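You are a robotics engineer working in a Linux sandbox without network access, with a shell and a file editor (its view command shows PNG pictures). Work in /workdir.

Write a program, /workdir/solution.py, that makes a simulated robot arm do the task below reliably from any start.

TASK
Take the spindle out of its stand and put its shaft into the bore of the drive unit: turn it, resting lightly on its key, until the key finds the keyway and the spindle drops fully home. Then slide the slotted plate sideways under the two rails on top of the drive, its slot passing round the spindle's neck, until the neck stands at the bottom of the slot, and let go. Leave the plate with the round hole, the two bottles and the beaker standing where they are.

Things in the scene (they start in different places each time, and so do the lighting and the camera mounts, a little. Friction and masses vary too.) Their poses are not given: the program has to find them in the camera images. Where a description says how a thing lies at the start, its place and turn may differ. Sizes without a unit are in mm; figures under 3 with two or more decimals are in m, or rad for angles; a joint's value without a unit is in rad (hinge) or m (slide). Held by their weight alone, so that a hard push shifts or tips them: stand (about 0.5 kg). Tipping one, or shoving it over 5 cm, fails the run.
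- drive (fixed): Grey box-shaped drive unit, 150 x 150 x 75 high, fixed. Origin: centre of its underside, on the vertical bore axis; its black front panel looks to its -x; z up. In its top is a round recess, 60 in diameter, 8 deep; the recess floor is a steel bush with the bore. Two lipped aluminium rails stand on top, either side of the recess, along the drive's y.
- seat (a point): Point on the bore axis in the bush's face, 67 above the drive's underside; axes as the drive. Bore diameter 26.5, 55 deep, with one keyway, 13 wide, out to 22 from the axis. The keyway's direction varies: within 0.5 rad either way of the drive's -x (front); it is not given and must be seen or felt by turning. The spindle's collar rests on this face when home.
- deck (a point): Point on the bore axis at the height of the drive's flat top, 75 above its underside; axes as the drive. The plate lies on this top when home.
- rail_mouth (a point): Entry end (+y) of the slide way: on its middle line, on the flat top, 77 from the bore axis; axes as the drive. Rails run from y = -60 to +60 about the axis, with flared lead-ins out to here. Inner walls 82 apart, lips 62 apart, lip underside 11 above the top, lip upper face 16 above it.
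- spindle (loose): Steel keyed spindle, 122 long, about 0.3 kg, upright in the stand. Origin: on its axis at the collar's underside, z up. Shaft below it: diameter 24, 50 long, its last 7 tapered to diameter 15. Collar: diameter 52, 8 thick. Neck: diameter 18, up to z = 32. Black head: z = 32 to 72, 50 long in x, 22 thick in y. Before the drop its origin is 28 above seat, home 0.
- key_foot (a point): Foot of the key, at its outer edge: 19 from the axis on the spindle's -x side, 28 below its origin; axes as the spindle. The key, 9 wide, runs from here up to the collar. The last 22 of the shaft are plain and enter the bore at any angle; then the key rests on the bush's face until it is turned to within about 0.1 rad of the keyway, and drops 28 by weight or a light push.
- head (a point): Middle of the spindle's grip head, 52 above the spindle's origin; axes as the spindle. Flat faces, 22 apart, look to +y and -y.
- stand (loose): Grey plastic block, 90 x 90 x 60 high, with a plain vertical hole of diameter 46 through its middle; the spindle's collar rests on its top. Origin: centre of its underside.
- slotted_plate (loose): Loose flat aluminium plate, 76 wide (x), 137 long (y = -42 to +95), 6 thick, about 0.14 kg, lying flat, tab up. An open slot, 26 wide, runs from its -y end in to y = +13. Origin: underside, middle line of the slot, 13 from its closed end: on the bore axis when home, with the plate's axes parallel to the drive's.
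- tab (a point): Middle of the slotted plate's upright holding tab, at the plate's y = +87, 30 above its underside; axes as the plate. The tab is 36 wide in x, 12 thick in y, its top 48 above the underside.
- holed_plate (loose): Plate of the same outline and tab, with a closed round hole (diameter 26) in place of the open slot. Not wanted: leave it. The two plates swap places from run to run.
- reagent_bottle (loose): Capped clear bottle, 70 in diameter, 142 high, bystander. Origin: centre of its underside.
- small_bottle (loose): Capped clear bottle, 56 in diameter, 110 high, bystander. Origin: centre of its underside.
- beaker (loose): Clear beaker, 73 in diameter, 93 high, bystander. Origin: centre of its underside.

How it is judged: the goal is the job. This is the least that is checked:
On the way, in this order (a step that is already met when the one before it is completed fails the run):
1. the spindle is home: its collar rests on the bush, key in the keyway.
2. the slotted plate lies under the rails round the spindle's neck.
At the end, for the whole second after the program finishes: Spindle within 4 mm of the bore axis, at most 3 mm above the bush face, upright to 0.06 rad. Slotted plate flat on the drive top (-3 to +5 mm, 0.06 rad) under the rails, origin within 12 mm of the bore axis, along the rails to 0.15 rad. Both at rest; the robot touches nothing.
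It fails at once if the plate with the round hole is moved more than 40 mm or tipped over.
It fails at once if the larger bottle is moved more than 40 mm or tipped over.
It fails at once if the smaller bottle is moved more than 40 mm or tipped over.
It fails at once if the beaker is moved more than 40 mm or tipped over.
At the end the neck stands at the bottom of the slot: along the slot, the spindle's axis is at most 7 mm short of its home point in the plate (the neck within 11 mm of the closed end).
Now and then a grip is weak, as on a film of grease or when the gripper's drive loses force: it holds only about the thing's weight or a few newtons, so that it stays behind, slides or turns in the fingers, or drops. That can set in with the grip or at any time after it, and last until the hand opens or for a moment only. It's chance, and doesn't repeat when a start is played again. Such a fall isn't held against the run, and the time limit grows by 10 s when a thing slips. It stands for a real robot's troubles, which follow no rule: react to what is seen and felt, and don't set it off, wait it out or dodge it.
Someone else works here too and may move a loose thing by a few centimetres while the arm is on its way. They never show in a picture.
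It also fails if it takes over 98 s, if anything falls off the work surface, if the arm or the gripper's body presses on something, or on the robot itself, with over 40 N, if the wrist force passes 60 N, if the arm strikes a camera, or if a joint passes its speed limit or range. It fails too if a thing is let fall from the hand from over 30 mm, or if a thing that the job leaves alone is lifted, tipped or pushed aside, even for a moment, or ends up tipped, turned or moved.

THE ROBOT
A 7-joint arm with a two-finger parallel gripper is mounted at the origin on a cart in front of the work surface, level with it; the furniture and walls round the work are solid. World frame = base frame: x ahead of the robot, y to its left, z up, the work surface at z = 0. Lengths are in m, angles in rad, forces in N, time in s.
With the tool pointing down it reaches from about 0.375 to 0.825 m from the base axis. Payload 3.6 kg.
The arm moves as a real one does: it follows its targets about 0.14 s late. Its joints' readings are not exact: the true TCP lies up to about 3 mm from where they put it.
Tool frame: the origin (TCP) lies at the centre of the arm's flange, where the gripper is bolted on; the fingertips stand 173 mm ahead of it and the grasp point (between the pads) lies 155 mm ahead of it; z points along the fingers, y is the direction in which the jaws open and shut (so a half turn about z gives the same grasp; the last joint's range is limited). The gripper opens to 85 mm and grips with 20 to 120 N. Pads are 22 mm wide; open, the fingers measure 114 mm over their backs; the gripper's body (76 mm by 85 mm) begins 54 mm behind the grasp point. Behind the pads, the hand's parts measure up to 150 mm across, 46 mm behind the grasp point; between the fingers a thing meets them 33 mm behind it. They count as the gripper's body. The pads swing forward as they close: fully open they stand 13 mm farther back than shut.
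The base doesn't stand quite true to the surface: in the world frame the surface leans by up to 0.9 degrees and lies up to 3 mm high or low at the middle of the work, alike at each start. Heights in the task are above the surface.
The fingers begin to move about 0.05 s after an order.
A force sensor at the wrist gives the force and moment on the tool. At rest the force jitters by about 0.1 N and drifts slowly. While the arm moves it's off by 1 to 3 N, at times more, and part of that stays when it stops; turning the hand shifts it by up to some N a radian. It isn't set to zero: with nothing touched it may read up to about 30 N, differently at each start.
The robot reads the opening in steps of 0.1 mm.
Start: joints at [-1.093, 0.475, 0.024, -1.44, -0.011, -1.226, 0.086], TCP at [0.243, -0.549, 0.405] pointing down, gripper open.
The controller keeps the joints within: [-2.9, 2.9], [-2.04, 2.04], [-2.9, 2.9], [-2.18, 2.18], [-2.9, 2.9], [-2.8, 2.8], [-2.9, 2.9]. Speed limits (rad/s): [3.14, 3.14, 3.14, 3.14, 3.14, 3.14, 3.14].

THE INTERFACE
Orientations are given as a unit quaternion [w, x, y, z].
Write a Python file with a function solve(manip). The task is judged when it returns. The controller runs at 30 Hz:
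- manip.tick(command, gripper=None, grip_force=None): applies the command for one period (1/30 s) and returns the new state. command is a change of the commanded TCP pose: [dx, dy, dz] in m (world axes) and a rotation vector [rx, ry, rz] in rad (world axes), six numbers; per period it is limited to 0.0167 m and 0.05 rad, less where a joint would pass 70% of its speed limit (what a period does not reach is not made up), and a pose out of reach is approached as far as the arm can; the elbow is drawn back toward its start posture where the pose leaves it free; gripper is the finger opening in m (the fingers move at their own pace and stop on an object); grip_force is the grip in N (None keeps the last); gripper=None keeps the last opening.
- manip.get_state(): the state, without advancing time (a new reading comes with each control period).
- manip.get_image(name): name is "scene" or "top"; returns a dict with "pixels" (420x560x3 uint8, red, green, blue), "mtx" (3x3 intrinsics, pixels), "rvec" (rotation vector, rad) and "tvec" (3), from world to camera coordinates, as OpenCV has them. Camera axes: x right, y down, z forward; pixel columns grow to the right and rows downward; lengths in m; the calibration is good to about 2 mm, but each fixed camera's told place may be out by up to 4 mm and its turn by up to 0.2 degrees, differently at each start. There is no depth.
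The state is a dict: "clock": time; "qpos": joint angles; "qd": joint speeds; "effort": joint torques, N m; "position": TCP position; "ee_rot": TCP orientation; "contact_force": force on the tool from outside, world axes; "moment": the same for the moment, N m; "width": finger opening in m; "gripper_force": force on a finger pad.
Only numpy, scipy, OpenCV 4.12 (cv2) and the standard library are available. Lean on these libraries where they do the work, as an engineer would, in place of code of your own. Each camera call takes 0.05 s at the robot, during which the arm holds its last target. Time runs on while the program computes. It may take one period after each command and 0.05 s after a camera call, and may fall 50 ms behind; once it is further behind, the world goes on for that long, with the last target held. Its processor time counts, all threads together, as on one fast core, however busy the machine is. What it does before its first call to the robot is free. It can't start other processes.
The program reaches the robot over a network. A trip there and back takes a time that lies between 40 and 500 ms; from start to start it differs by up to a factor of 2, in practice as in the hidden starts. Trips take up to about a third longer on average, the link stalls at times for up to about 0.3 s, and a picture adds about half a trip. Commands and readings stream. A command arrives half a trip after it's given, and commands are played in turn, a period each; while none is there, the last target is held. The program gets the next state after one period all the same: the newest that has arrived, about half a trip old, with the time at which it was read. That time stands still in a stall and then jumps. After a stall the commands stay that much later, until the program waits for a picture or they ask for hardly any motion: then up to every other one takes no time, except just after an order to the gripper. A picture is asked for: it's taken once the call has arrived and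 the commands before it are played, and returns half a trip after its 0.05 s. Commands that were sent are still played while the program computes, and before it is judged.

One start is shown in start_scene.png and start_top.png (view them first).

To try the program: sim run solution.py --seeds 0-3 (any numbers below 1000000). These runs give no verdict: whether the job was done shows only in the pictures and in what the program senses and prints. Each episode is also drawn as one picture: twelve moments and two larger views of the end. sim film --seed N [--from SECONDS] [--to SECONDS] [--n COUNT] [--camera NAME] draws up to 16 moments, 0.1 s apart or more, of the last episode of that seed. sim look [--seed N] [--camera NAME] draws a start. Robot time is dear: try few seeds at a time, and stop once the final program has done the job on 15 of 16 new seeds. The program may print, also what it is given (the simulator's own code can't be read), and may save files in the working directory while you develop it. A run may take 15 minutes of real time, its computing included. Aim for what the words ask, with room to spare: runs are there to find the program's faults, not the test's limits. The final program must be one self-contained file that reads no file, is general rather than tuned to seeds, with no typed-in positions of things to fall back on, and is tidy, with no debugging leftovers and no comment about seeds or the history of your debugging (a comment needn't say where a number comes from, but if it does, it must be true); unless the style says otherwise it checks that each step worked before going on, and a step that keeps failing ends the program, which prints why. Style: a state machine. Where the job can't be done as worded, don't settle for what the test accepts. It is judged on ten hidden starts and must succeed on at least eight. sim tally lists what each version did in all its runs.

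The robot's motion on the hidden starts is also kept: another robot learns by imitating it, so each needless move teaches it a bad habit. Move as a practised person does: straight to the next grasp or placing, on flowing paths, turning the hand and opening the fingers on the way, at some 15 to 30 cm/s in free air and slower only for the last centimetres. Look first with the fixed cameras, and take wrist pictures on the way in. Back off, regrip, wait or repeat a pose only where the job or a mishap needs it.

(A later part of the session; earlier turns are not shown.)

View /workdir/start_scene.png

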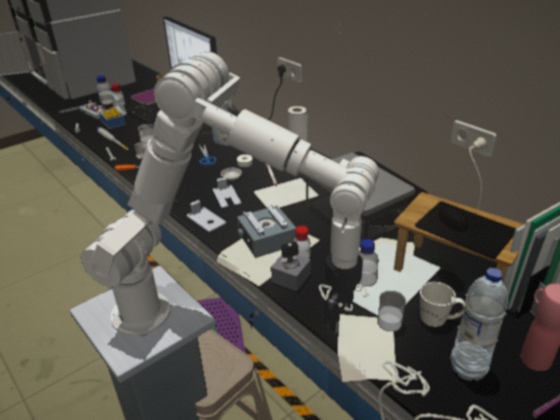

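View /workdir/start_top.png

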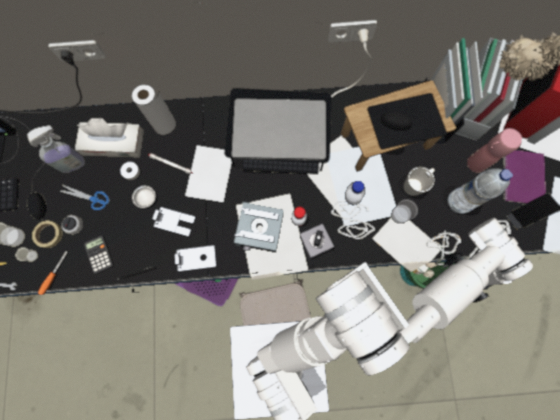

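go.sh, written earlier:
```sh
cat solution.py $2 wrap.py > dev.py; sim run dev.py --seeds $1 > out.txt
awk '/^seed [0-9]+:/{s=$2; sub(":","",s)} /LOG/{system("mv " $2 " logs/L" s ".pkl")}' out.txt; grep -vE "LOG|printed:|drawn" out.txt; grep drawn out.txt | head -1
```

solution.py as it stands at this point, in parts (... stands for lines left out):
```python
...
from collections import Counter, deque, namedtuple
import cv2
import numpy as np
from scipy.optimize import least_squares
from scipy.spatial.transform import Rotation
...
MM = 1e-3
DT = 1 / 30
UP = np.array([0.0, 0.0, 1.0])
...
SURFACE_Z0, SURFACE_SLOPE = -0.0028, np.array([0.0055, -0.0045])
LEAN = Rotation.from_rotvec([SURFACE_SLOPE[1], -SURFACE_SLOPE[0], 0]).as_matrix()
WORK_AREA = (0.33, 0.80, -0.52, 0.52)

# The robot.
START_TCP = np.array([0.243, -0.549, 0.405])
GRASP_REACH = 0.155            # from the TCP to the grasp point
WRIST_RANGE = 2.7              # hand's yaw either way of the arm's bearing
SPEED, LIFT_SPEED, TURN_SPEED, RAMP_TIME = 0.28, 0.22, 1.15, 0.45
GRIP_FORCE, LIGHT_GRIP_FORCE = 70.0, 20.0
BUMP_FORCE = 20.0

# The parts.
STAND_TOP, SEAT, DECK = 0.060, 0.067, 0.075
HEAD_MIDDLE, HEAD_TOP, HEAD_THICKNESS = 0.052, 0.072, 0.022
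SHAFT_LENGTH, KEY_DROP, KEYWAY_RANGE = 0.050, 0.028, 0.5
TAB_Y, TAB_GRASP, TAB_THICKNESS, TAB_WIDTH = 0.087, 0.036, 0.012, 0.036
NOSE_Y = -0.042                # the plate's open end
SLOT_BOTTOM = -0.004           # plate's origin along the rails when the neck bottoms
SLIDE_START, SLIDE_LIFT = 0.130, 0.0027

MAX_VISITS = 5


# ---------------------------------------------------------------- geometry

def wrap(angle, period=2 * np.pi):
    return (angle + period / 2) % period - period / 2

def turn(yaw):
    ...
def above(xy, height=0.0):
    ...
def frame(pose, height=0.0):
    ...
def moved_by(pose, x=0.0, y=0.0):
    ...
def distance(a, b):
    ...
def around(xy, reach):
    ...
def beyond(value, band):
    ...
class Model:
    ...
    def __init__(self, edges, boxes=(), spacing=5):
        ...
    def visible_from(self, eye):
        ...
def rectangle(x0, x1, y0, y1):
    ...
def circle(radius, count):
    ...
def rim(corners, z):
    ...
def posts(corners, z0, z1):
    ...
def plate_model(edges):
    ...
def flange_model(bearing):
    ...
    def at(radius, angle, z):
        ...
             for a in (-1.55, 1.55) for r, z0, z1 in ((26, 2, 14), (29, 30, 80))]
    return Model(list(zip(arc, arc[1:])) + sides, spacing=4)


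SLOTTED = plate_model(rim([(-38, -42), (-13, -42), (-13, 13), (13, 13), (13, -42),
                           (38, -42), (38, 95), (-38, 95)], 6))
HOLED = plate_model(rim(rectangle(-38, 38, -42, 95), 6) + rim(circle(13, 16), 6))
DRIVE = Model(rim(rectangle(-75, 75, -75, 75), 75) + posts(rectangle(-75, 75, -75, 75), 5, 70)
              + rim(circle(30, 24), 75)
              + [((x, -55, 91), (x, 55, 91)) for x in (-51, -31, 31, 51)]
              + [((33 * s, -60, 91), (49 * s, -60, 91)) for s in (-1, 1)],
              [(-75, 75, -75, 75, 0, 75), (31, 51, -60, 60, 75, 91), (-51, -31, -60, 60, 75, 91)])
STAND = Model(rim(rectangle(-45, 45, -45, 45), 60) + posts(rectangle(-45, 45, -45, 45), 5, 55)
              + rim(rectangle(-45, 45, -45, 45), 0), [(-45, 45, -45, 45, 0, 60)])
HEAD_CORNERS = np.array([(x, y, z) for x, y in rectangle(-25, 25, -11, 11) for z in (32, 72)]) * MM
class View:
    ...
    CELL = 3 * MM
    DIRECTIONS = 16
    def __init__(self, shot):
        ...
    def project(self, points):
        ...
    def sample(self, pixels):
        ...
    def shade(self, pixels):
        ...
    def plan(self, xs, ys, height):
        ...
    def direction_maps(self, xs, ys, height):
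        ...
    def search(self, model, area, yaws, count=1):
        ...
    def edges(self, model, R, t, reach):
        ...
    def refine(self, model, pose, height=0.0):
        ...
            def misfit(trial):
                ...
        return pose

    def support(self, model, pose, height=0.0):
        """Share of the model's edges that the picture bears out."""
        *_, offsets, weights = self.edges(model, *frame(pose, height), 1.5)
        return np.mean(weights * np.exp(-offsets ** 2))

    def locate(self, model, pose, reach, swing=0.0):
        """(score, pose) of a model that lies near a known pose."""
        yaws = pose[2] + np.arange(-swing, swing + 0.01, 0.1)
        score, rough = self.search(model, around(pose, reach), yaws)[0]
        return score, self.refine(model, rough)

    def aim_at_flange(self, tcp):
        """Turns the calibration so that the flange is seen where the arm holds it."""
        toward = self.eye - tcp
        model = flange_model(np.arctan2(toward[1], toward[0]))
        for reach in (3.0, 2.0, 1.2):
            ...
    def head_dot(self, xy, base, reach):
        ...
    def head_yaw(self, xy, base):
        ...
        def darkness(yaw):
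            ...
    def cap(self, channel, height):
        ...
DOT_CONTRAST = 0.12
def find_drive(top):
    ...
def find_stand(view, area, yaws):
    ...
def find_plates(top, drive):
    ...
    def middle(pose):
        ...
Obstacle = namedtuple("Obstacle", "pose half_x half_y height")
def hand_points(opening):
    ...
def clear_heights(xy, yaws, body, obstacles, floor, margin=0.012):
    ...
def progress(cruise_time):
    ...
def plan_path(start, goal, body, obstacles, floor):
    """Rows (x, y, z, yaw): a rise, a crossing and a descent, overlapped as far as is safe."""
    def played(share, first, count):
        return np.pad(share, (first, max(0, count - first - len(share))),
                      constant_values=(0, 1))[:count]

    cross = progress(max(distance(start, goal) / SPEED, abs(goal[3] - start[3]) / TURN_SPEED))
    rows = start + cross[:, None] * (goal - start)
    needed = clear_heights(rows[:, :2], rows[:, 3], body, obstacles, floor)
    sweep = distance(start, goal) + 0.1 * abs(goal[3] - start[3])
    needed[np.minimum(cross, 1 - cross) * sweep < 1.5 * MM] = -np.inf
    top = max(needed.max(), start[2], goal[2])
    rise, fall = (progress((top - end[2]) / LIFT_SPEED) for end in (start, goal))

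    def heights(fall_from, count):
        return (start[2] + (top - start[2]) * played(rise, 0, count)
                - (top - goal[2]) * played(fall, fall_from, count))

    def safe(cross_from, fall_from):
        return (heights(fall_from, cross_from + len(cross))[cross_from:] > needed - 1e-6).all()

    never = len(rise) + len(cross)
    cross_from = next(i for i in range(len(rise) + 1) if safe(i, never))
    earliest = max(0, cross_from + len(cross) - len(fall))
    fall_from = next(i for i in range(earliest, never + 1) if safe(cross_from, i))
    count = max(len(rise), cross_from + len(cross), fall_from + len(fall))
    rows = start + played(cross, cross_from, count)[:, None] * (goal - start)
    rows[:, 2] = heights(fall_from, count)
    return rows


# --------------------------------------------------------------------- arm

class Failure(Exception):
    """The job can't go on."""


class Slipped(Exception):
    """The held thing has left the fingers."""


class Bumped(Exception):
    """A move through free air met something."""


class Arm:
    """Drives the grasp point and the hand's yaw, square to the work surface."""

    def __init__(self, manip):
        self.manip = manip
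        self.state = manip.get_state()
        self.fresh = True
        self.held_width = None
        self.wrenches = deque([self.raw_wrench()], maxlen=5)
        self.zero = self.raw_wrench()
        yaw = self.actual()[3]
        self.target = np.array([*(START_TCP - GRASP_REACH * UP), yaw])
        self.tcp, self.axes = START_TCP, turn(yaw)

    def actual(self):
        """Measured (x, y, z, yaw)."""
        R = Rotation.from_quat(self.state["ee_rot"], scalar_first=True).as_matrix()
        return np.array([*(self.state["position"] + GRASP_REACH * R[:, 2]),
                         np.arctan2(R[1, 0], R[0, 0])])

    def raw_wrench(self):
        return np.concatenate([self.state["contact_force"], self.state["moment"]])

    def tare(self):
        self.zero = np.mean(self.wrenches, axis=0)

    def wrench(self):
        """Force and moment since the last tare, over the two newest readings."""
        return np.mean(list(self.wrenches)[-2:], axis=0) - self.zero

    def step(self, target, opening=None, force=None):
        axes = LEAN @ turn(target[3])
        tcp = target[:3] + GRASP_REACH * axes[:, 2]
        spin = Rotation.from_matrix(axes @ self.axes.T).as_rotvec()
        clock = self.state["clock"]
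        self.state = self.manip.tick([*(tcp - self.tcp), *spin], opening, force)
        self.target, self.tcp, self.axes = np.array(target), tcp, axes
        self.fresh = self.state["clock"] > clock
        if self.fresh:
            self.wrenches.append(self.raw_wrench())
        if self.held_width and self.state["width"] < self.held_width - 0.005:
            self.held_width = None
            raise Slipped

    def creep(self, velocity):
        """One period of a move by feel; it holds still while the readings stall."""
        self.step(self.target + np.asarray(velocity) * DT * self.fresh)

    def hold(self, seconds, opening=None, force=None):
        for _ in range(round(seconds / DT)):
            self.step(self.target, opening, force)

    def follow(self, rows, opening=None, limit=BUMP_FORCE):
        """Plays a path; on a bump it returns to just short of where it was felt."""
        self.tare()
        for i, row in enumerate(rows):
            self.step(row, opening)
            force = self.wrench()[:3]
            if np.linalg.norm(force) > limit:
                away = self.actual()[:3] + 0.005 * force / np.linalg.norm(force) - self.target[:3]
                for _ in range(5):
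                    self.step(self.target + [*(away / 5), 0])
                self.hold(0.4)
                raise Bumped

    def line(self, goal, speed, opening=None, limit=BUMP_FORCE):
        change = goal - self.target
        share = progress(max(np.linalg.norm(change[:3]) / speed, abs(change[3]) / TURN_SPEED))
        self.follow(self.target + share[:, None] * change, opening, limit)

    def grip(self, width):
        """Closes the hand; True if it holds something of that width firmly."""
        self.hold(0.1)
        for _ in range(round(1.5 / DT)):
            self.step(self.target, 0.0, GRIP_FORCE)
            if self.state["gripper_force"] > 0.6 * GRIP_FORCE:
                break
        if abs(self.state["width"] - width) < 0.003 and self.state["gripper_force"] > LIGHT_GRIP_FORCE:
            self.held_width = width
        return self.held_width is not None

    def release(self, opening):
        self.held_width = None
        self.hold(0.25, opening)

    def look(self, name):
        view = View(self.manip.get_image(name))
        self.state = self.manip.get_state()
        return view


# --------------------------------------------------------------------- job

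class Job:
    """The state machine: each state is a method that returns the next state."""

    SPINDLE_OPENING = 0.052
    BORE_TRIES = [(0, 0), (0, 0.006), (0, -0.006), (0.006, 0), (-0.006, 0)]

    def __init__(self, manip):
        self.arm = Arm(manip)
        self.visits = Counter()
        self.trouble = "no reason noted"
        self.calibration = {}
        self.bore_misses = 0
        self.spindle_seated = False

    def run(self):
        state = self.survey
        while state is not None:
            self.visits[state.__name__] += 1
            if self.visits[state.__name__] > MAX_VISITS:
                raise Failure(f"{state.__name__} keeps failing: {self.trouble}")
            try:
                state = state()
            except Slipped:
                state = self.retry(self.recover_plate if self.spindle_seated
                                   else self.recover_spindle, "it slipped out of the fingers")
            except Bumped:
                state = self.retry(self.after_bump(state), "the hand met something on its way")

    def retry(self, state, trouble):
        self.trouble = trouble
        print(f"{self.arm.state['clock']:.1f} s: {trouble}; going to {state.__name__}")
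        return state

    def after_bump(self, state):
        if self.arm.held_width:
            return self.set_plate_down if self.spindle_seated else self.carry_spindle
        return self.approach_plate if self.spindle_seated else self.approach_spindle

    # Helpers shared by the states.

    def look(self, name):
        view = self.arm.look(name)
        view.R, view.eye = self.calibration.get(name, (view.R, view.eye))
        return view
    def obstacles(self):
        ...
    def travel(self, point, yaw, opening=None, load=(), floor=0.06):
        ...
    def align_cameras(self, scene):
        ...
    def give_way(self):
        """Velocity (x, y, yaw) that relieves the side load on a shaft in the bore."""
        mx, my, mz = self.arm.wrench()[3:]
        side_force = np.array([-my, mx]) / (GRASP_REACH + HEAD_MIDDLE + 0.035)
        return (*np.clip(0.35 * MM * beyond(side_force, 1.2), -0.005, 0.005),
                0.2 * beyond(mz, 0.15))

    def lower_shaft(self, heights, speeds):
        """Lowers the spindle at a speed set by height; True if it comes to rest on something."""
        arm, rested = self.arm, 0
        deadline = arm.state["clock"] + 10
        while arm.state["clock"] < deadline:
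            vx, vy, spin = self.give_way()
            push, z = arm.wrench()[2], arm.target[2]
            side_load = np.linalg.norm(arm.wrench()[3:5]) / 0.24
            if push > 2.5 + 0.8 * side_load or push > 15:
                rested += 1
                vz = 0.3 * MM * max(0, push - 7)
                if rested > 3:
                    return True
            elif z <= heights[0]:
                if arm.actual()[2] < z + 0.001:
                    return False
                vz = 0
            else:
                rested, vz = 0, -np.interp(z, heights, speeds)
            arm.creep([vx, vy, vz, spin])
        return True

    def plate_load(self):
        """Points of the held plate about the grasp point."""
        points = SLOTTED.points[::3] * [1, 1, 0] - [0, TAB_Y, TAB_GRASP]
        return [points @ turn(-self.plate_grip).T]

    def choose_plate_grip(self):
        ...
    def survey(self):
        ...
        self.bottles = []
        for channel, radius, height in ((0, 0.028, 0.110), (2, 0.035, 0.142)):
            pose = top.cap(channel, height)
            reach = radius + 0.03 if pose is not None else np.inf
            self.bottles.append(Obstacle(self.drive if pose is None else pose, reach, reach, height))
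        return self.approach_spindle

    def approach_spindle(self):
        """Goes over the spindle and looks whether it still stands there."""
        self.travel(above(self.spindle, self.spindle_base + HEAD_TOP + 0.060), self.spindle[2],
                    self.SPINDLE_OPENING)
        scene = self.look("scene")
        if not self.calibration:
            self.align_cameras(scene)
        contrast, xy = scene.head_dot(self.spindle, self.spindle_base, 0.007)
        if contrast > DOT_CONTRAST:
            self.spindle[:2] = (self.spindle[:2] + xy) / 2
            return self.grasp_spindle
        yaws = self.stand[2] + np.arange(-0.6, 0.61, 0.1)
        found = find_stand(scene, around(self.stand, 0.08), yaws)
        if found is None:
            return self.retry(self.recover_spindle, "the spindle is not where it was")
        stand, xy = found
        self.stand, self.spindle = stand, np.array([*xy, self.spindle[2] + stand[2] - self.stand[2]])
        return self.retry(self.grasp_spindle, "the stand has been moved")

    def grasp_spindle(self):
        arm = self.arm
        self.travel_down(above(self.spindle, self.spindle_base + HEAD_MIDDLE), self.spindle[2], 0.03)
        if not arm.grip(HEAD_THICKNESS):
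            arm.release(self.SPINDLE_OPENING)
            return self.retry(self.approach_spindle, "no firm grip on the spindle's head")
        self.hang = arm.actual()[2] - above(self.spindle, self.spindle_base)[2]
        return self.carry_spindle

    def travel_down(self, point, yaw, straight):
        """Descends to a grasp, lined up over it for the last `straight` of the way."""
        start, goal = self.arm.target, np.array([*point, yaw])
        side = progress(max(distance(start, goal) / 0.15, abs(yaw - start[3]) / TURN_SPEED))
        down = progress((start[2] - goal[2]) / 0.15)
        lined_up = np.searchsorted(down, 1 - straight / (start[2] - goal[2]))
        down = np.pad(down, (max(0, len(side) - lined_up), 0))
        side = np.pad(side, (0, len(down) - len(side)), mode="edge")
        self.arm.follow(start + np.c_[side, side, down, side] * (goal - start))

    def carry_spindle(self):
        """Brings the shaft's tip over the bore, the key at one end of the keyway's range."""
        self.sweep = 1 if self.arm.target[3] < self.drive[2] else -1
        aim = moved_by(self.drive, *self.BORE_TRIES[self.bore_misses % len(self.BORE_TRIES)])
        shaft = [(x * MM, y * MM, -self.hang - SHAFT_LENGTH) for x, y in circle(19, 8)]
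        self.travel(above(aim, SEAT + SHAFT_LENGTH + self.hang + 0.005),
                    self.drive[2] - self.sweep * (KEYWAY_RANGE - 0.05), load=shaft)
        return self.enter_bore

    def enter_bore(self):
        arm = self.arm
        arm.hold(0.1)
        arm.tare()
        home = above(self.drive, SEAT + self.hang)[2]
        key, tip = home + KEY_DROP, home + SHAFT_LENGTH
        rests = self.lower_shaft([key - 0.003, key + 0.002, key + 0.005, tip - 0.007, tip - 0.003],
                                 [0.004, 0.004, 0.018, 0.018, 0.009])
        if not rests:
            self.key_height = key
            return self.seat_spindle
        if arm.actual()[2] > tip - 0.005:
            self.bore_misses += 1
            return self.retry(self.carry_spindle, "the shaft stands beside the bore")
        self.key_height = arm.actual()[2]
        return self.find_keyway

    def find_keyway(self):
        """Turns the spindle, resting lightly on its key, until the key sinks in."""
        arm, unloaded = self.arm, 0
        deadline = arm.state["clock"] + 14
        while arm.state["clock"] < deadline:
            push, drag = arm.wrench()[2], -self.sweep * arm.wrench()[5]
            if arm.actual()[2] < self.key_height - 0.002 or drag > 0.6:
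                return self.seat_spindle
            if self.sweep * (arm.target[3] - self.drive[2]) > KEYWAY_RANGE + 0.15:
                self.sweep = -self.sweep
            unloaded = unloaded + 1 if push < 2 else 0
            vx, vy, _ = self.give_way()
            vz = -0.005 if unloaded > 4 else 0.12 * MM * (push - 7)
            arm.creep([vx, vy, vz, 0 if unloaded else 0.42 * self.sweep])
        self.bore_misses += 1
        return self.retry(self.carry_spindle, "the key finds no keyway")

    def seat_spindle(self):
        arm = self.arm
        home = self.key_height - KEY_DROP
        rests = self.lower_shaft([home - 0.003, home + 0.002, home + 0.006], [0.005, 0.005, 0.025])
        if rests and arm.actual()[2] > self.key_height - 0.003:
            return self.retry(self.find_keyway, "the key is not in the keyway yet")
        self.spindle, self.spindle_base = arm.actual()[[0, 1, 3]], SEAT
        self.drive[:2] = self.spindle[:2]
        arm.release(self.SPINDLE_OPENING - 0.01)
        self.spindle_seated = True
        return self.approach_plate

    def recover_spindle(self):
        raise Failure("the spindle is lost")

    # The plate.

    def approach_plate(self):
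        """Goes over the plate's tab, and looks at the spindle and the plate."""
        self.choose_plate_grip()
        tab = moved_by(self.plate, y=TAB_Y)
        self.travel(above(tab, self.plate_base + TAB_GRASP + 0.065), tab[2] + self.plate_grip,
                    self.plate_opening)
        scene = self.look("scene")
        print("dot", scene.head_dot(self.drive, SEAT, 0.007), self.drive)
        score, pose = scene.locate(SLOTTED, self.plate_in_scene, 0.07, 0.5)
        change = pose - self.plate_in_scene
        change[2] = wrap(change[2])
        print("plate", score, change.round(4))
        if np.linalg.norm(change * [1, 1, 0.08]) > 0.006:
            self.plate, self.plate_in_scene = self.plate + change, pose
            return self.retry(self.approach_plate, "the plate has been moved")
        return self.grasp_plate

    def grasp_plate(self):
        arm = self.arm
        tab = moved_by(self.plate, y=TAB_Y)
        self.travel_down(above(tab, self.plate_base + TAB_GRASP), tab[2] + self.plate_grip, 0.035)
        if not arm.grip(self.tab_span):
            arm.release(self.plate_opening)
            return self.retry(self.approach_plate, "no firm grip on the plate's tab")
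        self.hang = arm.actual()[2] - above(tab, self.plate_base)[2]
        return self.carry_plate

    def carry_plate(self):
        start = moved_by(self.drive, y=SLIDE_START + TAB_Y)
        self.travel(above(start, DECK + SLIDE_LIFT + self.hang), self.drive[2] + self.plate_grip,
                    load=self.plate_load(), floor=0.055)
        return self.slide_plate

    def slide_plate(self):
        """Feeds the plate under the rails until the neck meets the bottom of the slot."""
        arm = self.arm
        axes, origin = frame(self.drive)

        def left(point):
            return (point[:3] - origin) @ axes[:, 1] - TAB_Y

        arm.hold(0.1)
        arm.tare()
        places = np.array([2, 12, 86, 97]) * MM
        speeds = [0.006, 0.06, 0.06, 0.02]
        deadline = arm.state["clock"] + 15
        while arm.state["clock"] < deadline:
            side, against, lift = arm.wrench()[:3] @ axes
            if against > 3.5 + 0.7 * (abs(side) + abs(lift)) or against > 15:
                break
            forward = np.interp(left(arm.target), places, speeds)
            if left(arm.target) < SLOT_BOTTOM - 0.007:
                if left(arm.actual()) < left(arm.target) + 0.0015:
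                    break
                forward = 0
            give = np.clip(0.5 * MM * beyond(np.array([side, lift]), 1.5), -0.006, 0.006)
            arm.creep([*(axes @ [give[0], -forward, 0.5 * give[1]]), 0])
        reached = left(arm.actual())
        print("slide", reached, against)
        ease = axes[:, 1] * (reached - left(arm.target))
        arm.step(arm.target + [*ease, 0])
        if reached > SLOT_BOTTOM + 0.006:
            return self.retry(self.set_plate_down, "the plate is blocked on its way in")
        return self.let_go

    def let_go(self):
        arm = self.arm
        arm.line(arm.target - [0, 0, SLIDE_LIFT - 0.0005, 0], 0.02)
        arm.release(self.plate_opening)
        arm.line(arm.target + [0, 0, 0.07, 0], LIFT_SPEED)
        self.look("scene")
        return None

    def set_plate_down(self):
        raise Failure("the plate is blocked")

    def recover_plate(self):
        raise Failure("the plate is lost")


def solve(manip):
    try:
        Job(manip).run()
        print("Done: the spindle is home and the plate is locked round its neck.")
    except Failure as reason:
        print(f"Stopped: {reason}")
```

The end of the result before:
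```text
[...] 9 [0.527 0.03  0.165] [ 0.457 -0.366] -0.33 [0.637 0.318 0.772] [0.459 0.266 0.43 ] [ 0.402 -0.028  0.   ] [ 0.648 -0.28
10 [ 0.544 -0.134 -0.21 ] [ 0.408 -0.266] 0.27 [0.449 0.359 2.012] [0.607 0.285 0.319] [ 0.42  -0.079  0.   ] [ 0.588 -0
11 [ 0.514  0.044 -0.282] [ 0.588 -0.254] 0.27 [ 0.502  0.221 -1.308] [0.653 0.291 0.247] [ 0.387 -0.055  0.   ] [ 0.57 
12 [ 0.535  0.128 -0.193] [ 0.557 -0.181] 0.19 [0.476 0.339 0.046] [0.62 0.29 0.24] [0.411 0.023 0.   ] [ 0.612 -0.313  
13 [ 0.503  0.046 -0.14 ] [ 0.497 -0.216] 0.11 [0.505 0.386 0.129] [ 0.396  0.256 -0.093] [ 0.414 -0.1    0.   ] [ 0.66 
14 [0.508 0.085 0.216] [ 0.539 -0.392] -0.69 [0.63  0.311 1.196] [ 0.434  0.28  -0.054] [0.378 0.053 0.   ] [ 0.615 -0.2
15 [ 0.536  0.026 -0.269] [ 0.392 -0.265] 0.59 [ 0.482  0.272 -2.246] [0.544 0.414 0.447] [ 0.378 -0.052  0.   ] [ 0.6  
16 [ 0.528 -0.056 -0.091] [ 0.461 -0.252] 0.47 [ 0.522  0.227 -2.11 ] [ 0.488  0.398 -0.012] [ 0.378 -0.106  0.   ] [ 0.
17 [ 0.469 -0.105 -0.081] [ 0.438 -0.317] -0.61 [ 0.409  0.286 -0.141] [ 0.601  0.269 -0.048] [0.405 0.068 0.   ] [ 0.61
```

```bash
cd /workdir; python3 - <<'E'
s=open('solution.py').read()
def rep(a,b):
    global s
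    assert s.count(a)==1,(s.count(a),a); s=s.replace(a,b)
def between(a,b,new):
    global s
    i=s.index(a); j=s.index(b,i); s=s[:i]+new+s[j:]
rep("0.28, 0.22, 1.15, 0.45","0.28, 0.22, 1.15, 0.55")
rep("""NOSE_Y = -0.042                # the plate's open end
SLOT_BOTTOM = -0.004           # plate's origin along the rails when the neck bottoms
SLIDE_START, SLIDE_LIFT = 0.130, 0.0027
""","""
# Places of the plate's origin along the rails.
SLIDE_START = 0.127            # nose just short of the drive
LANDING = 0.109                # nose over the deck, short of the lips
SLOT_BOTTOM = -0.004           # neck at the bottom of the slot
LANDING_HEIGHT = 0.006
""")
rep('''    def locate(self, model, pose, reach, swing=0.0):
        """(score, pose) of a model that lies near a known pose."""
        yaws = pose[2] + np.arange(-swing, swing + 0.01, 0.1)
        score, rough = self.search(model, around(pose, reach), yaws)[0]
        return score, self.refine(model, rough)
''','''    def locate(self, model, pose, reach, swing=0.0, count=1):
        """(support, pose) of a model that lies near a known pose."""
        yaws = pose[2] + np.arange(-swing, swing + 0.01, 0.1)
        poses = [self.refine(model, p) for _, p in self.search(model, around(pose, reach), yaws, count)]
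        return max(((self.support(model, p), p) for p in poses), key=lambda fit: fit[0])
''')
between("    def follow(","    def look(",'''    def follow(self, rows, opening=None):
        """Plays a path through free air; on a bump it backs off from where that was felt."""
        for row in rows:
            self.step(row, opening)
            force = self.wrench()[:3]
            if np.linalg.norm(force) > BUMP_FORCE:
                away = self.actual()[:3] + 0.005 * force / np.linalg.norm(force) - self.target[:3]
                for _ in range(8):
                    self.step(self.target + [*(away / 8), 0])
                self.hold(0.4)
                raise Bumped
        self.tare()

    def line(self, shift, speed):
        share = progress(np.linalg.norm(shift) / speed)
        self.follow(self.target + share[:, None] * [*shift, 0])

    def descend(self, point, yaw, straight):
        """Goes down to a grasp, lined up over it for the last `straight` of the way."""
        start, goal = self.target, np.array([*point, yaw])
        side = progress(max(distance(start, goal) / 0.15, abs(yaw - start[3]) / TURN_SPEED))
        down = progress((start[2] - goal[2]) / 0.15)
        lined_up = np.searchsorted(down, 1 - straight / (start[2] - goal[2]))
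        down = np.pad(down, (max(0, len(side) - lined_up), 0))
        side = np.pad(side, (0, len(down) - len(side)), mode="edge")
        self.follow(start + np.c_[side, side, down, side] * (goal - start))

    def ease(self, direction, gap=0.0):
        """Takes back what the command has run on past a contact, along a direction."""
        overrun = (self.actual() - self.target)[:3] @ direction
        self.step(self.target + [*(direction * (overrun + gap)), 0])

    def grip(self, width):
        """Closes the hand; True if it holds something of that width firmly."""
        self.hold(0.1)
        for _ in range(round(1.2 / DT)):
            self.step(self.target, 0.0, GRIP_FORCE)
            if self.state["gripper_force"] > 0.6 * GRIP_FORCE:
                break
        if abs(self.state["width"] - width) < 0.003 and self.state["gripper_force"] > LIGHT_GRIP_FORCE:
            self.held_width = width
        return self.held_width is not None

    def release(self, opening):
        self.held_width = None
        self.hold(0.25, opening)

''')
between("    def after_bump(","    # Helpers shared",'''    def after_bump(self):
        if self.arm.held_width:
            return self.set_plate_down if self.spindle_seated else self.carry_spindle
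        return self.approach_plate if self.spindle_seated else self.approach_spindle

''')
rep("self.after_bump(state)","self.after_bump()")
between("    def lower_shaft(","    def plate_load(",'''    def lower_shaft(self, heights, speeds, forces):
        """Lowers the spindle, speed and stopping force set by height; True on a stop."""
        arm = self.arm
        deadline = arm.state["clock"] + 8
        while arm.state["clock"] < deadline:
            wrench, z = arm.wrench(), arm.actual()[2]
            side_load = np.linalg.norm(wrench[3:5]) / SHAFT_LEVER
            if wrench[2] > min(np.interp(z, heights, forces) + 0.8 * side_load, 15):
                arm.ease(UP)
                return True
            if z < heights[0] + 0.001:
                return False
            vx, vy, spin = self.give_way()
            speed = np.interp(arm.target[2], heights, speeds, left=0)
            arm.creep([vx, vy, -speed, spin])
        return False

    def along_rails(self, point):
        """Place of the held plate's origin along the rails for a grasp point."""
        axes, origin = frame(self.drive, DECK)
        return (point[:3] - origin) @ axes[:, 1] - TAB_Y

    def feed_plate(self, places, speeds, watch_end):
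        """Feeds the plate toward places[0], giving way sideways; True if it is stopped."""
        arm, axes = self.arm, frame(self.drive)[0]
        deadline = arm.state["clock"] + 10
        while arm.state["clock"] < deadline:
            force, moment = arm.wrench().reshape(2, 3) @ axes
            side, against = -moment[1] / PLATE_LEVER, moment[0] / PLATE_LEVER
            if against > 3 + 0.7 * abs(side) or force[1] > 12:
                arm.ease(axes[:, 1], 0.001)
                return True
            if self.along_rails(arm.actual() if watch_end else arm.target) < places[0] + 0.001:
                return False
            speed = np.interp(self.along_rails(arm.target), places, speeds, left=0)
            give = np.clip(0.6 * MM * beyond(np.array([side, force[2]]), [1, 3]), -0.006, 0.006)
            arm.creep([*(axes @ [give[0], -speed, give[1]]), 0])
        return False

''')
rep("/ (GRASP_REACH + HEAD_MIDDLE + 0.035)","/ SHAFT_LEVER")
rep("MAX_VISITS = 5\n","""# Side loads are read from the wrist's moment, which is steadier than its force.
SHAFT_LEVER = GRASP_REACH + HEAD_MIDDLE + 0.035
PLATE_LEVER = GRASP_REACH + TAB_GRASP

MAX_VISITS = 6
""")
rep("        self.spindle_seated = False\n","        self.spindle_seated = False\n        self.seating_felt = False\n")
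rep("""                state = self.retry(self.recover_plate if self.spindle_seated
                                   else self.recover_spindle, "it slipped out of the fingers")""","""                state = self.retry(self.recover_plate if self.spindle_seated
                                   else self.recover_spindle, "the thing has left the fingers")""")
between("    def approach_spindle(","def solve(",'''    def approach_spindle(self):
        """Goes over the spindle and looks whether it still stands there."""
        self.travel(above(self.spindle, self.spindle_base + HEAD_TOP + 0.060), self.spindle[2],
                    self.SPINDLE_OPENING)
        if not self.calibration:
            self.arm.hold(0.3)    # the flange must be still to be sighted
            scene = self.look("scene")
            self.align_cameras(scene)
        else:
            scene = self.look("scene")
        before = self.spindle.copy()
        if not self.spot_spindle(scene):
            return self.retry(self.find_fallen_spindle, "the spindle is not where it was")
        if self.spindle_seated:
            return self.approach_plate
        return self.grasp_spindle if distance(before, self.spindle) < 0.08 else self.approach_spindle

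    def spot_spindle(self, scene):
        """Looks for the spindle in the bore and in the stand, and notes where it is."""
        if self.visits["enter_bore"]:
            (contrast, xy), base = max(((scene.head_dot(self.drive, base, reach), base)
                                        for base, reach in ((SEAT, 0.005), (SEAT + KEY_DROP, 0.012))),
                                       key=lambda dot: dot[0][0])
            if contrast > DOT_CONTRAST:
                self.spindle_base, self.spindle_seated = base, base == SEAT
                self.spindle[:2] = self.drive[:2] if self.spindle_seated else xy
                return True
        support, stand = scene.locate(STAND, self.stand, 0.07, swing=0.4, count=3)
        change = stand - self.stand
        if distance(stand, self.stand) < 0.006:
            change[:] = 0
        xy = (self.spindle if self.spindle_base == STAND_TOP else self.stand)[:2] + change[:2]
        dot_seen = scene.head_dot(xy, STAND_TOP, 0.006)[0] > DOT_CONTRAST
        untouched = not self.visits["carry_spindle"]
        if not dot_seen and not (untouched and support > 0.3):
            return False
        self.stand = self.stand + change
        self.spindle, self.spindle_base = np.array([*xy, self.spindle[2] + change[2]]), STAND_TOP
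        return True

    def grasp_spindle(self):
        arm = self.arm
        arm.descend(above(self.spindle, self.spindle_base + HEAD_MIDDLE), self.spindle[2], 0.045)
        if not arm.grip(HEAD_THICKNESS):
            arm.release(self.SPINDLE_OPENING)
            return self.retry(self.approach_spindle, "no firm grip on the spindle's head")
        self.hang = arm.actual()[2] - above(self.spindle, self.spindle_base)[2]
        return self.carry_spindle

    def carry_spindle(self):
        """Brings the shaft's tip over the bore, the key at one end of the keyway's range."""
        self.sweep = 1 if self.arm.target[3] < self.drive[2] else -1
        aim = moved_by(self.drive, *self.BORE_TRIES[self.bore_misses % len(self.BORE_TRIES)])
        shaft = [(x * MM, y * MM, -self.hang - SHAFT_LENGTH) for x, y in circle(19, 8)]
        self.travel(above(aim, SEAT + SHAFT_LENGTH + self.hang + 0.005),
                    self.drive[2] - self.sweep * (KEYWAY_RANGE - 0.05), load=shaft)
        return self.enter_bore

    def enter_bore(self):
        """Lowers the shaft, slowly where its tip or its key may meet the bush."""
        arm = self.arm
        arm.hold(0.15)
        arm.tare()
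        home = above(self.drive, SEAT + self.hang)[2]
        key, tip = home + KEY_DROP, home + SHAFT_LENGTH
        stopped = self.lower_shaft([key - 0.003, key + 0.0015, key + 0.004, tip - 0.007, tip - 0.003],
                                   [0.004, 0.004, 0.018, 0.018, 0.010], [2.5, 2.5, 3.5, 3.5, 3.5])
        if stopped and arm.actual()[2] > tip - 0.005:
            self.bore_misses += 1
            return self.retry(self.carry_spindle, "the shaft stands beside the bore")
        self.key_height = arm.actual()[2] if stopped else key
        self.key_caught = False
        return self.find_keyway if stopped else self.seat_spindle

    def find_keyway(self):
        """Turns the spindle, resting lightly on its key, until the key sinks in."""
        arm, unloaded = self.arm, 0
        deadline = arm.state["clock"] + 12
        while arm.state["clock"] < deadline:
            push, sunk = arm.wrench()[2], self.key_height - arm.actual()[2]
            self.key_caught = (abs(arm.wrench()[5]) > 0.6
                               or arm.state["width"] > HEAD_THICKNESS + 0.002)
            if self.key_caught or (unloaded and sunk > 0.002):
                return self.seat_spindle
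            if self.sweep * (arm.target[3] - self.drive[2]) > KEYWAY_RANGE + 0.15:
                self.sweep = -self.sweep
            unloaded = unloaded + arm.fresh if push < 1.8 else 0
            if unloaded:
                vz = -min(0.006, 0.001 + 0.0004 * unloaded)
            else:
                vz = 0.2 * MM * (max(push, KEY_FORCE) if sunk > 0.0015 else push) - 0.2 * MM * KEY_FORCE
            vx, vy, _ = self.give_way()
            arm.creep([vx, vy, vz, 0 if unloaded else 0.42 * self.sweep])
        self.bore_misses += 1
        return self.retry(self.carry_spindle, "the key finds no keyway")

    def seat_spindle(self):
        """Lowers the spindle until its collar rests on the bush, and lets go."""
        arm = self.arm
        home = self.key_height - KEY_DROP
        stopped = self.lower_shaft([home - 0.004, home + 0.0015, home + 0.005],
                                   [0.005, 0.005, 0.028], [2.5, 2.5, 7])
        x, y, z, yaw = arm.actual()
        if stopped and z > self.key_height - 0.004 and not self.key_caught:
            return self.retry(self.find_keyway, "the key is not in the keyway yet")
        self.seating_felt = stopped and z < home + 0.003
        self.spindle, self.spindle_base = np.array([x, y, yaw]), SEAT
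        self.drive[:2] = (self.drive[:2] + self.spindle[:2]) / 2
        arm.release(HEAD_THICKNESS + 0.02)
        if not self.seating_felt:
            self.spindle_base = SEAT + KEY_DROP
            return self.retry(self.approach_spindle, "the collar was not felt on the bush")
        self.spindle_seated = True
        return self.approach_plate

    def recover_spindle(self):
        """Looks where a spindle that slipped has ended up."""
        arm = self.arm
        arm.release(self.SPINDLE_OPENING)
        if distance(arm.target, self.drive) < 0.03:
            self.spindle = np.array([*self.drive[:2], arm.actual()[3]])
            self.spindle_base = SEAT + KEY_DROP
            return self.approach_spindle
        if distance(arm.target, self.spindle) < 0.03 or self.spot_spindle(self.look("scene")):
            return self.approach_spindle
        return self.find_fallen_spindle

    def find_fallen_spindle(self):
        raise Failure("the spindle stands neither in its stand nor in the bore")

    # The plate.

    def approach_plate(self):
        """Goes over the plate's tab and looks whether it still lies there."""
        self.choose_plate_grip()
        tab, grip = moved_by(self.plate, y=TAB_Y), self.plate_grip
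        self.travel(above(tab, self.plate_base + TAB_GRASP + 0.065), tab[2] + grip, self.plate_opening)
        if self.plate_base == 0 and not self.spot_plate(self.look("scene")):
            return self.retry(self.find_fallen_plate, "the plate is not where it was")
        self.choose_plate_grip()
        return self.grasp_plate if self.plate_grip == grip else self.approach_plate

    def spot_plate(self, scene):
        """Follows the plate by how its fit in the scene picture has changed."""
        support, pose = scene.locate(SLOTTED, self.plate_in_scene, 0.07, swing=0.4, count=3)
        change = pose - self.plate_in_scene
        print("plate", support, change.round(4))
        if support < 0.2:
            return False
        if distance(pose, self.plate_in_scene) > 0.006 or abs(change[2]) > 0.1:
            self.plate, self.plate_in_scene = self.plate + change, pose
        return True

    def grasp_plate(self):
        arm = self.arm
        tab = moved_by(self.plate, y=TAB_Y)
        arm.descend(above(tab, self.plate_base + TAB_GRASP), tab[2] + self.plate_grip, 0.04)
        if not arm.grip(self.tab_span):
            arm.release(self.plate_opening)
            return self.retry(self.approach_plate, "no firm grip on the plate's tab")
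        self.hang = arm.actual()[2] - above(tab, self.plate_base)[2]
        return self.slide_plate if self.plate_base == DECK else self.carry_plate

    def carry_plate(self):
        start = moved_by(self.drive, y=SLIDE_START + TAB_Y)
        self.travel(above(start, DECK + LANDING_HEIGHT + self.hang), self.drive[2] + self.plate_grip,
                    load=self.plate_load(), floor=0.055)
        return self.land_plate

    def land_plate(self):
        """Brings the plate's nose between the lead-ins and down until it touches the deck."""
        arm, axes = self.arm, frame(self.drive)[0]
        arm.hold(0.15)
        arm.tare()
        if self.feed_plate([LANDING - 0.001, LANDING + 0.003], [0.015, 0.028], watch_end=False):
            return self.retry(self.set_plate_down, "the plate's nose meets the drive")
        lowest = arm.target[2] - LANDING_HEIGHT - 0.007
        while arm.target[2] > lowest:
            if arm.wrench()[3:] @ axes[:, 0] < -0.15:
                arm.ease(UP, 0.001)
                print("land", arm.target[2]-lowest-0.007)
                return self.slide_plate
            arm.creep([0, 0, -0.010, 0])
        return self.retry(self.set_plate_down, "the plate's nose does not touch the deck")

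    def slide_plate(self):
        """Feeds the plate under the rails until the neck meets the bottom of the slot."""
        stopped = self.feed_plate([SLOT_BOTTOM - 0.008, 0.002, 0.014, 0.088, 0.097],
                                  [0.010, 0.010, 0.07, 0.07, 0.025], watch_end=True)
        reached = self.along_rails(self.arm.actual())
        print("slide", reached, stopped)
        if reached > SLOT_BOTTOM + 0.007:
            return self.retry(self.set_plate_down, "the plate is blocked on its way in")
        self.plate_base = DECK
        return self.let_go

    def let_go(self):
        """Opens the hand, rises clear and looks whether the plate is home."""
        self.arm.release(self.plate_opening)
        self.arm.line(0.07 * UP, LIFT_SPEED)
        place = self.plate_on_deck(self.look("scene"))
        print("seen", place)
        if place is None or place < SLOT_BOTTOM + 0.008:
            return None
        self.plate = moved_by(self.drive, y=place)
        return self.retry(self.approach_plate, "the plate stands short of home")

    def plate_on_deck(self, view):
        """Place along the rails at which the plate is seen, or None."""
        places = np.arange(-0.012, 0.06, 0.002)
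        supports = [view.support(PLATE_TAIL, moved_by(self.drive, y=y), DECK) for y in places]
        print(np.round(supports,2))
        return places[np.argmax(supports)] if max(supports) > 0.3 else None

    def set_plate_down(self):
        """Lays a plate that sits badly in the hand back where it came from."""
        arm = self.arm
        arm.line(frame(self.drive)[0][:, 1] * max(0.01, SLIDE_START - self.along_rails(arm.target)), 0.06)
        if self.plate_base == DECK:
            self.plate, self.plate_base = self.plate_on_bench, 0.0
        tab = moved_by(self.plate, y=TAB_Y)
        rest = above(tab, self.hang)
        self.travel(rest + 0.04 * UP, tab[2] + self.plate_grip, load=self.plate_load(), floor=0.055)
        arm.hold(0.2, 0.0, LIGHT_GRIP_FORCE)
        while arm.target[2] > rest[2] and arm.wrench()[2] < 10:
            arm.creep([0, 0, -0.015, 0])
        arm.release(self.plate_opening)
        return self.approach_plate

    def recover_plate(self):
        """Looks where a plate that slipped has ended up."""
        self.arm.release(self.plate_opening)
        if distance(self.arm.target, moved_by(self.plate, y=TAB_Y)) < 0.06:
            return self.approach_plate
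        return self.find_fallen_plate

    def find_fallen_plate(self):
        """Takes the arm out of the top camera's way and searches for the plate afresh."""
        self.travel(above(self.drive[:2] - [0.05, 0.17], 0.22), 0.0)
        top, scene = self.look("top"), self.look("scene")
        self.plate, self.plate_base = find_plates(top, self.drive)[0], 0.0
        if self.plate is not None:
            self.plate_in_scene = scene.locate(SLOTTED, self.plate, 0.009)[1]
            return self.approach_plate
        place = self.plate_on_deck(top)
        if place is None:
            raise Failure("the plate lies flat neither on the bench nor under the rails")
        self.plate, self.plate_base = moved_by(self.drive, y=place), DECK
        return self.approach_plate


''')
rep("BUMP_FORCE = 20.0\n","BUMP_FORCE = 22.0\nKEY_FORCE = 6.0                # on the key while it seeks the keyway\n")
rep("        self.hang = arm.actual()[2] - above(tab, self.plate_base)[2]\n        return self.slide_plate if self.plate_base == DECK else self.carry_plate","        self.hang = arm.actual()[2] - above(tab, self.plate_base)[2]\n        if self.plate_base == DECK:\n            return self.slide_plate\n        self.plate_on_bench = self.plate\n        return self.carry_plate")
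rep("DRIVE = Model(","PLATE_TAIL = plate_model([((-38, 95, 6), (38, 95, 6))] + [((x, 78, 6), (x, 95, 6)) for x in (-38, 38)])\nDRIVE = Model(")
open('solution.py','w').write(s)
E
bash go.sh 1-4
```

```text
seed 1: stopped at 22.38 s: the program stopped with an error, or used up its computing time (22.38 s, 0.32 s of it while the program computed)
  peaks (forces smoothed over 0.04 s; joint_speed as a share of its limit): {'wrist_N': 19.62, 'joint_speed': 0.4}
    Traceback (most recent call last):
      File "/workdir/dev.py", line 990, in solve
        try: _solve(W())
             ~~~~~~^^^^^
      File "/workdir/dev.py", line 969, in solve
        Job(manip).run()
        ~~~~~~~~~~~~~~^^
      File "/workdir/dev.py", line 568, in run
        state = state()
      File "/workdir/dev.py", line 890, in land_plate
        if self.feed_plate([LANDING - 0.001, LANDING + 0.003], [0.015, 0.028], watch_end=False):
           ~~~~~~~~~~~~~~~^^^^^^^^^^^^^^^^^^^^^^^^^^^^^^^^^^^^^^^^^^^^^^^^^^^^^^^^^^^^^^^^^^^^^
      File "/workdir/dev.py", line 661, in feed_plate
        give = np.clip(0.6 * MM * beyond(np.array([side, force[2]]), [1, 3]), -0.006, 0.006)
                                  ~~~~~~^^^^^^^^^^^^^^^^^^^^^^^^^^^^^^^^^^^^
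      File "/workdir/dev.py", line 90, in beyond
        return value - np.clip(value, -band, band)
                                      ^^^^^
    TypeError: bad operand type for unary -: 'list'
    plate 0.55713411283648 [-0.0005 -0.0009 -0.0112]
    approach_spindle@0.8(5N) grasp_spindle@3.1(3N) carry_spindle@4.8(5N) enter_bore@7.3(12N) find_keyway@10.1(19N) seat_spindle@12.2(24N) approach_plate@13.9(6N) grasp_plate@17.1(2N) carry_plate@18.6(9N) land_plate@21.6(1N)
seed 2: stopped at 28.17 s: the program stopped with an error, or used up its computing time (28.17 s, 0.33 s of it while the program computed)
  peaks (forces smoothed over 0.04 s; joint_speed as a share of its limit): {'wrist_N': 29.75, 'joint_speed': 0.63}; upsets: ['slotted_plate was moved 19 mm at 21.5 s']
    Traceback (most recent call last):
      File "/workdir/dev.py", line 990, in solve
        try: _solve(W())
             ~~~~~~^^^^^
      File "/workdir/dev.py", line 969, in solve
        Job(manip).run()
        ~~~~~~~~~~~~~~^^
      File "/workdir/dev.py", line 568, in run
        state = state()
      File "/workdir/dev.py", line 890, in land_plate
        if self.feed_plate([LANDING - 0.001, LANDING + 0.003], [0.015, 0.028], watch_end=False):
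           ~~~~~~~~~~~~~~~^^^^^^^^^^^^^^^^^^^^^^^^^^^^^^^^^^^^^^^^^^^^^^^^^^^^^^^^^^^^^^^^^^^^^
      File "/workdir/dev.py", line 661, in feed_plate
        give = np.clip(0.6 * MM * beyond(np.array([side, force[2]]), [1, 3]), -0.006, 0.006)
                                  ~~~~~~^^^^^^^^^^^^^^^^^^^^^^^^^^^^^^^^^^^^
      File "/workdir/dev.py", line 90, in beyond
        return value - np.clip(value, -band, band)
                                      ^^^^^
    TypeError: bad operand type for unary -: 'list'
    5.7 s: the thing has left the fingers; going to recover_spindle
    19.9 s: the hand met something on its way; going to approach_plate
    plate 0.5632802873492601 [ 0.0164 -0.008  -0.0067]
    approach_spindle@0.9(3N) grasp_spindle@3.2(2N) carry_spindle@4.9(5N) recover_spindle@5.7(2N) approach_spindle@6.0(2N) grasp_spindle@6.8(15N) carry_spindle@8.5(7N) enter_bore@11.0(6N) find_keyway@13.9(15N) seat_spindle@17.2(29N) approach_plate@19.2(33N) grasp_plate@22.0(4N) carry_plate@23.5(19N) land_plate@27.2(2N)
seed 3: stopped at 25.31 s: the program stopped with an error, or used up its computing time (25.31 s, 0.33 s of it while the program computed)
  peaks (forces smoothed over 0.04 s; joint_speed as a share of its limit): {'wrist_N': 25.95, 'joint_speed': 0.39}; upsets: ['slotted_plate was moved 25 mm at 18.9 s']
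    Traceback (most recent call last):
      File "/workdir/dev.py", line 990, in solve
        try: _solve(W())
             ~~~~~~^^^^^
      File "/workdir/dev.py", line 969, in solve
        Job(manip).run()
        ~~~~~~~~~~~~~~^^
      File "/workdir/dev.py", line 568, in run
        state = state()
      File "/workdir/dev.py", line 890, in land_plate
        if self.feed_plate([LANDING - 0.001, LANDING + 0.003], [0.015, 0.028], watch_end=False):
           ~~~~~~~~~~~~~~~^^^^^^^^^^^^^^^^^^^^^^^^^^^^^^^^^^^^^^^^^^^^^^^^^^^^^^^^^^^^^^^^^^^^^
      File "/workdir/dev.py", line 661, in feed_plate
        give = np.clip(0.6 * MM * beyond(np.array([side, force[2]]), [1, 3]), -0.006, 0.006)
                                  ~~~~~~^^^^^^^^^^^^^^^^^^^^^^^^^^^^^^^^^^^^
      File "/workdir/dev.py", line 90, in beyond
        return value - np.clip(value, -band, band)
                                      ^^^^^
    TypeError: bad operand type for unary -: 'list'
    17.2 s: the hand met something on its way; going to approach_plate
    plate 0.551471726111011 [-0.0126  0.0209  0.0072]
    approach_spindle@0.9(4N) grasp_spindle@3.9(2N) carry_spindle@5.6(5N) enter_bore@8.4(12N) find_keyway@11.3(20N) seat_spindle@14.3(22N) approach_plate@16.5(30N) grasp_plate@20.4(3N) carry_plate@22.1(8N) land_plate@24.4(1N)
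seed 4: stopped at 24.63 s: the program stopped with an error, or used up its computing time (24.63 s, 0.37 s of it while the program computed)
  peaks (forces smoothed over 0.04 s; joint_speed as a share of its limit): {'wrist_N': 27.14, 'joint_speed': 0.33}
    Traceback (most recent call last):
      File "/workdir/dev.py", line 990, in solve
        try: _solve(W())
             ~~~~~~^^^^^
      File "/workdir/dev.py", line 969, in solve
        Job(manip).run()
        ~~~~~~~~~~~~~~^^
      File "/workdir/dev.py", line 568, in run
        state = state()
      File "/workdir/dev.py", line 890, in land_plate
        if self.feed_plate([LANDING - 0.001, LANDING + 0.003], [0.015, 0.028], watch_end=False):
           ~~~~~~~~~~~~~~~^^^^^^^^^^^^^^^^^^^^^^^^^^^^^^^^^^^^^^^^^^^^^^^^^^^^^^^^^^^^^^^^^^^^^
      File "/workdir/dev.py", line 661, in feed_plate
        give = np.clip(0.6 * MM * beyond(np.array([side, force[2]]), [1, 3]), -0.006, 0.006)
                                  ~~~~~~^^^^^^^^^^^^^^^^^^^^^^^^^^^^^^^^^^^^
      File "/workdir/dev.py", line 90, in beyond
        return value - np.clip(value, -band, band)
                                      ^^^^^
    TypeError: bad operand type for unary -: 'list'
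    8.7 s: the shaft stands beside the bore; going to carry_spindle
    9.6 s: the hand met something on its way; going to carry_spindle
    16.6 s: the hand met something on its way; going to approach_plate
    plate 0.509822328986614 [0.0008 0.0035 0.0281]
    approach_spindle@0.8(5N) grasp_spindle@2.9(10N) carry_spindle@4.7(7N) enter_bore@7.6(8N) carry_spindle@8.7(31N) enter_bore@10.6(2N) seat_spindle@13.9(20N) approach_plate@15.8(22N) grasp_plate@18.7(3N) carry_plate@20.1(16N) land_plate@23.9(1N)
4 run
seed 1 drawn, picture: /workdir/pics/film_29_1.png
```

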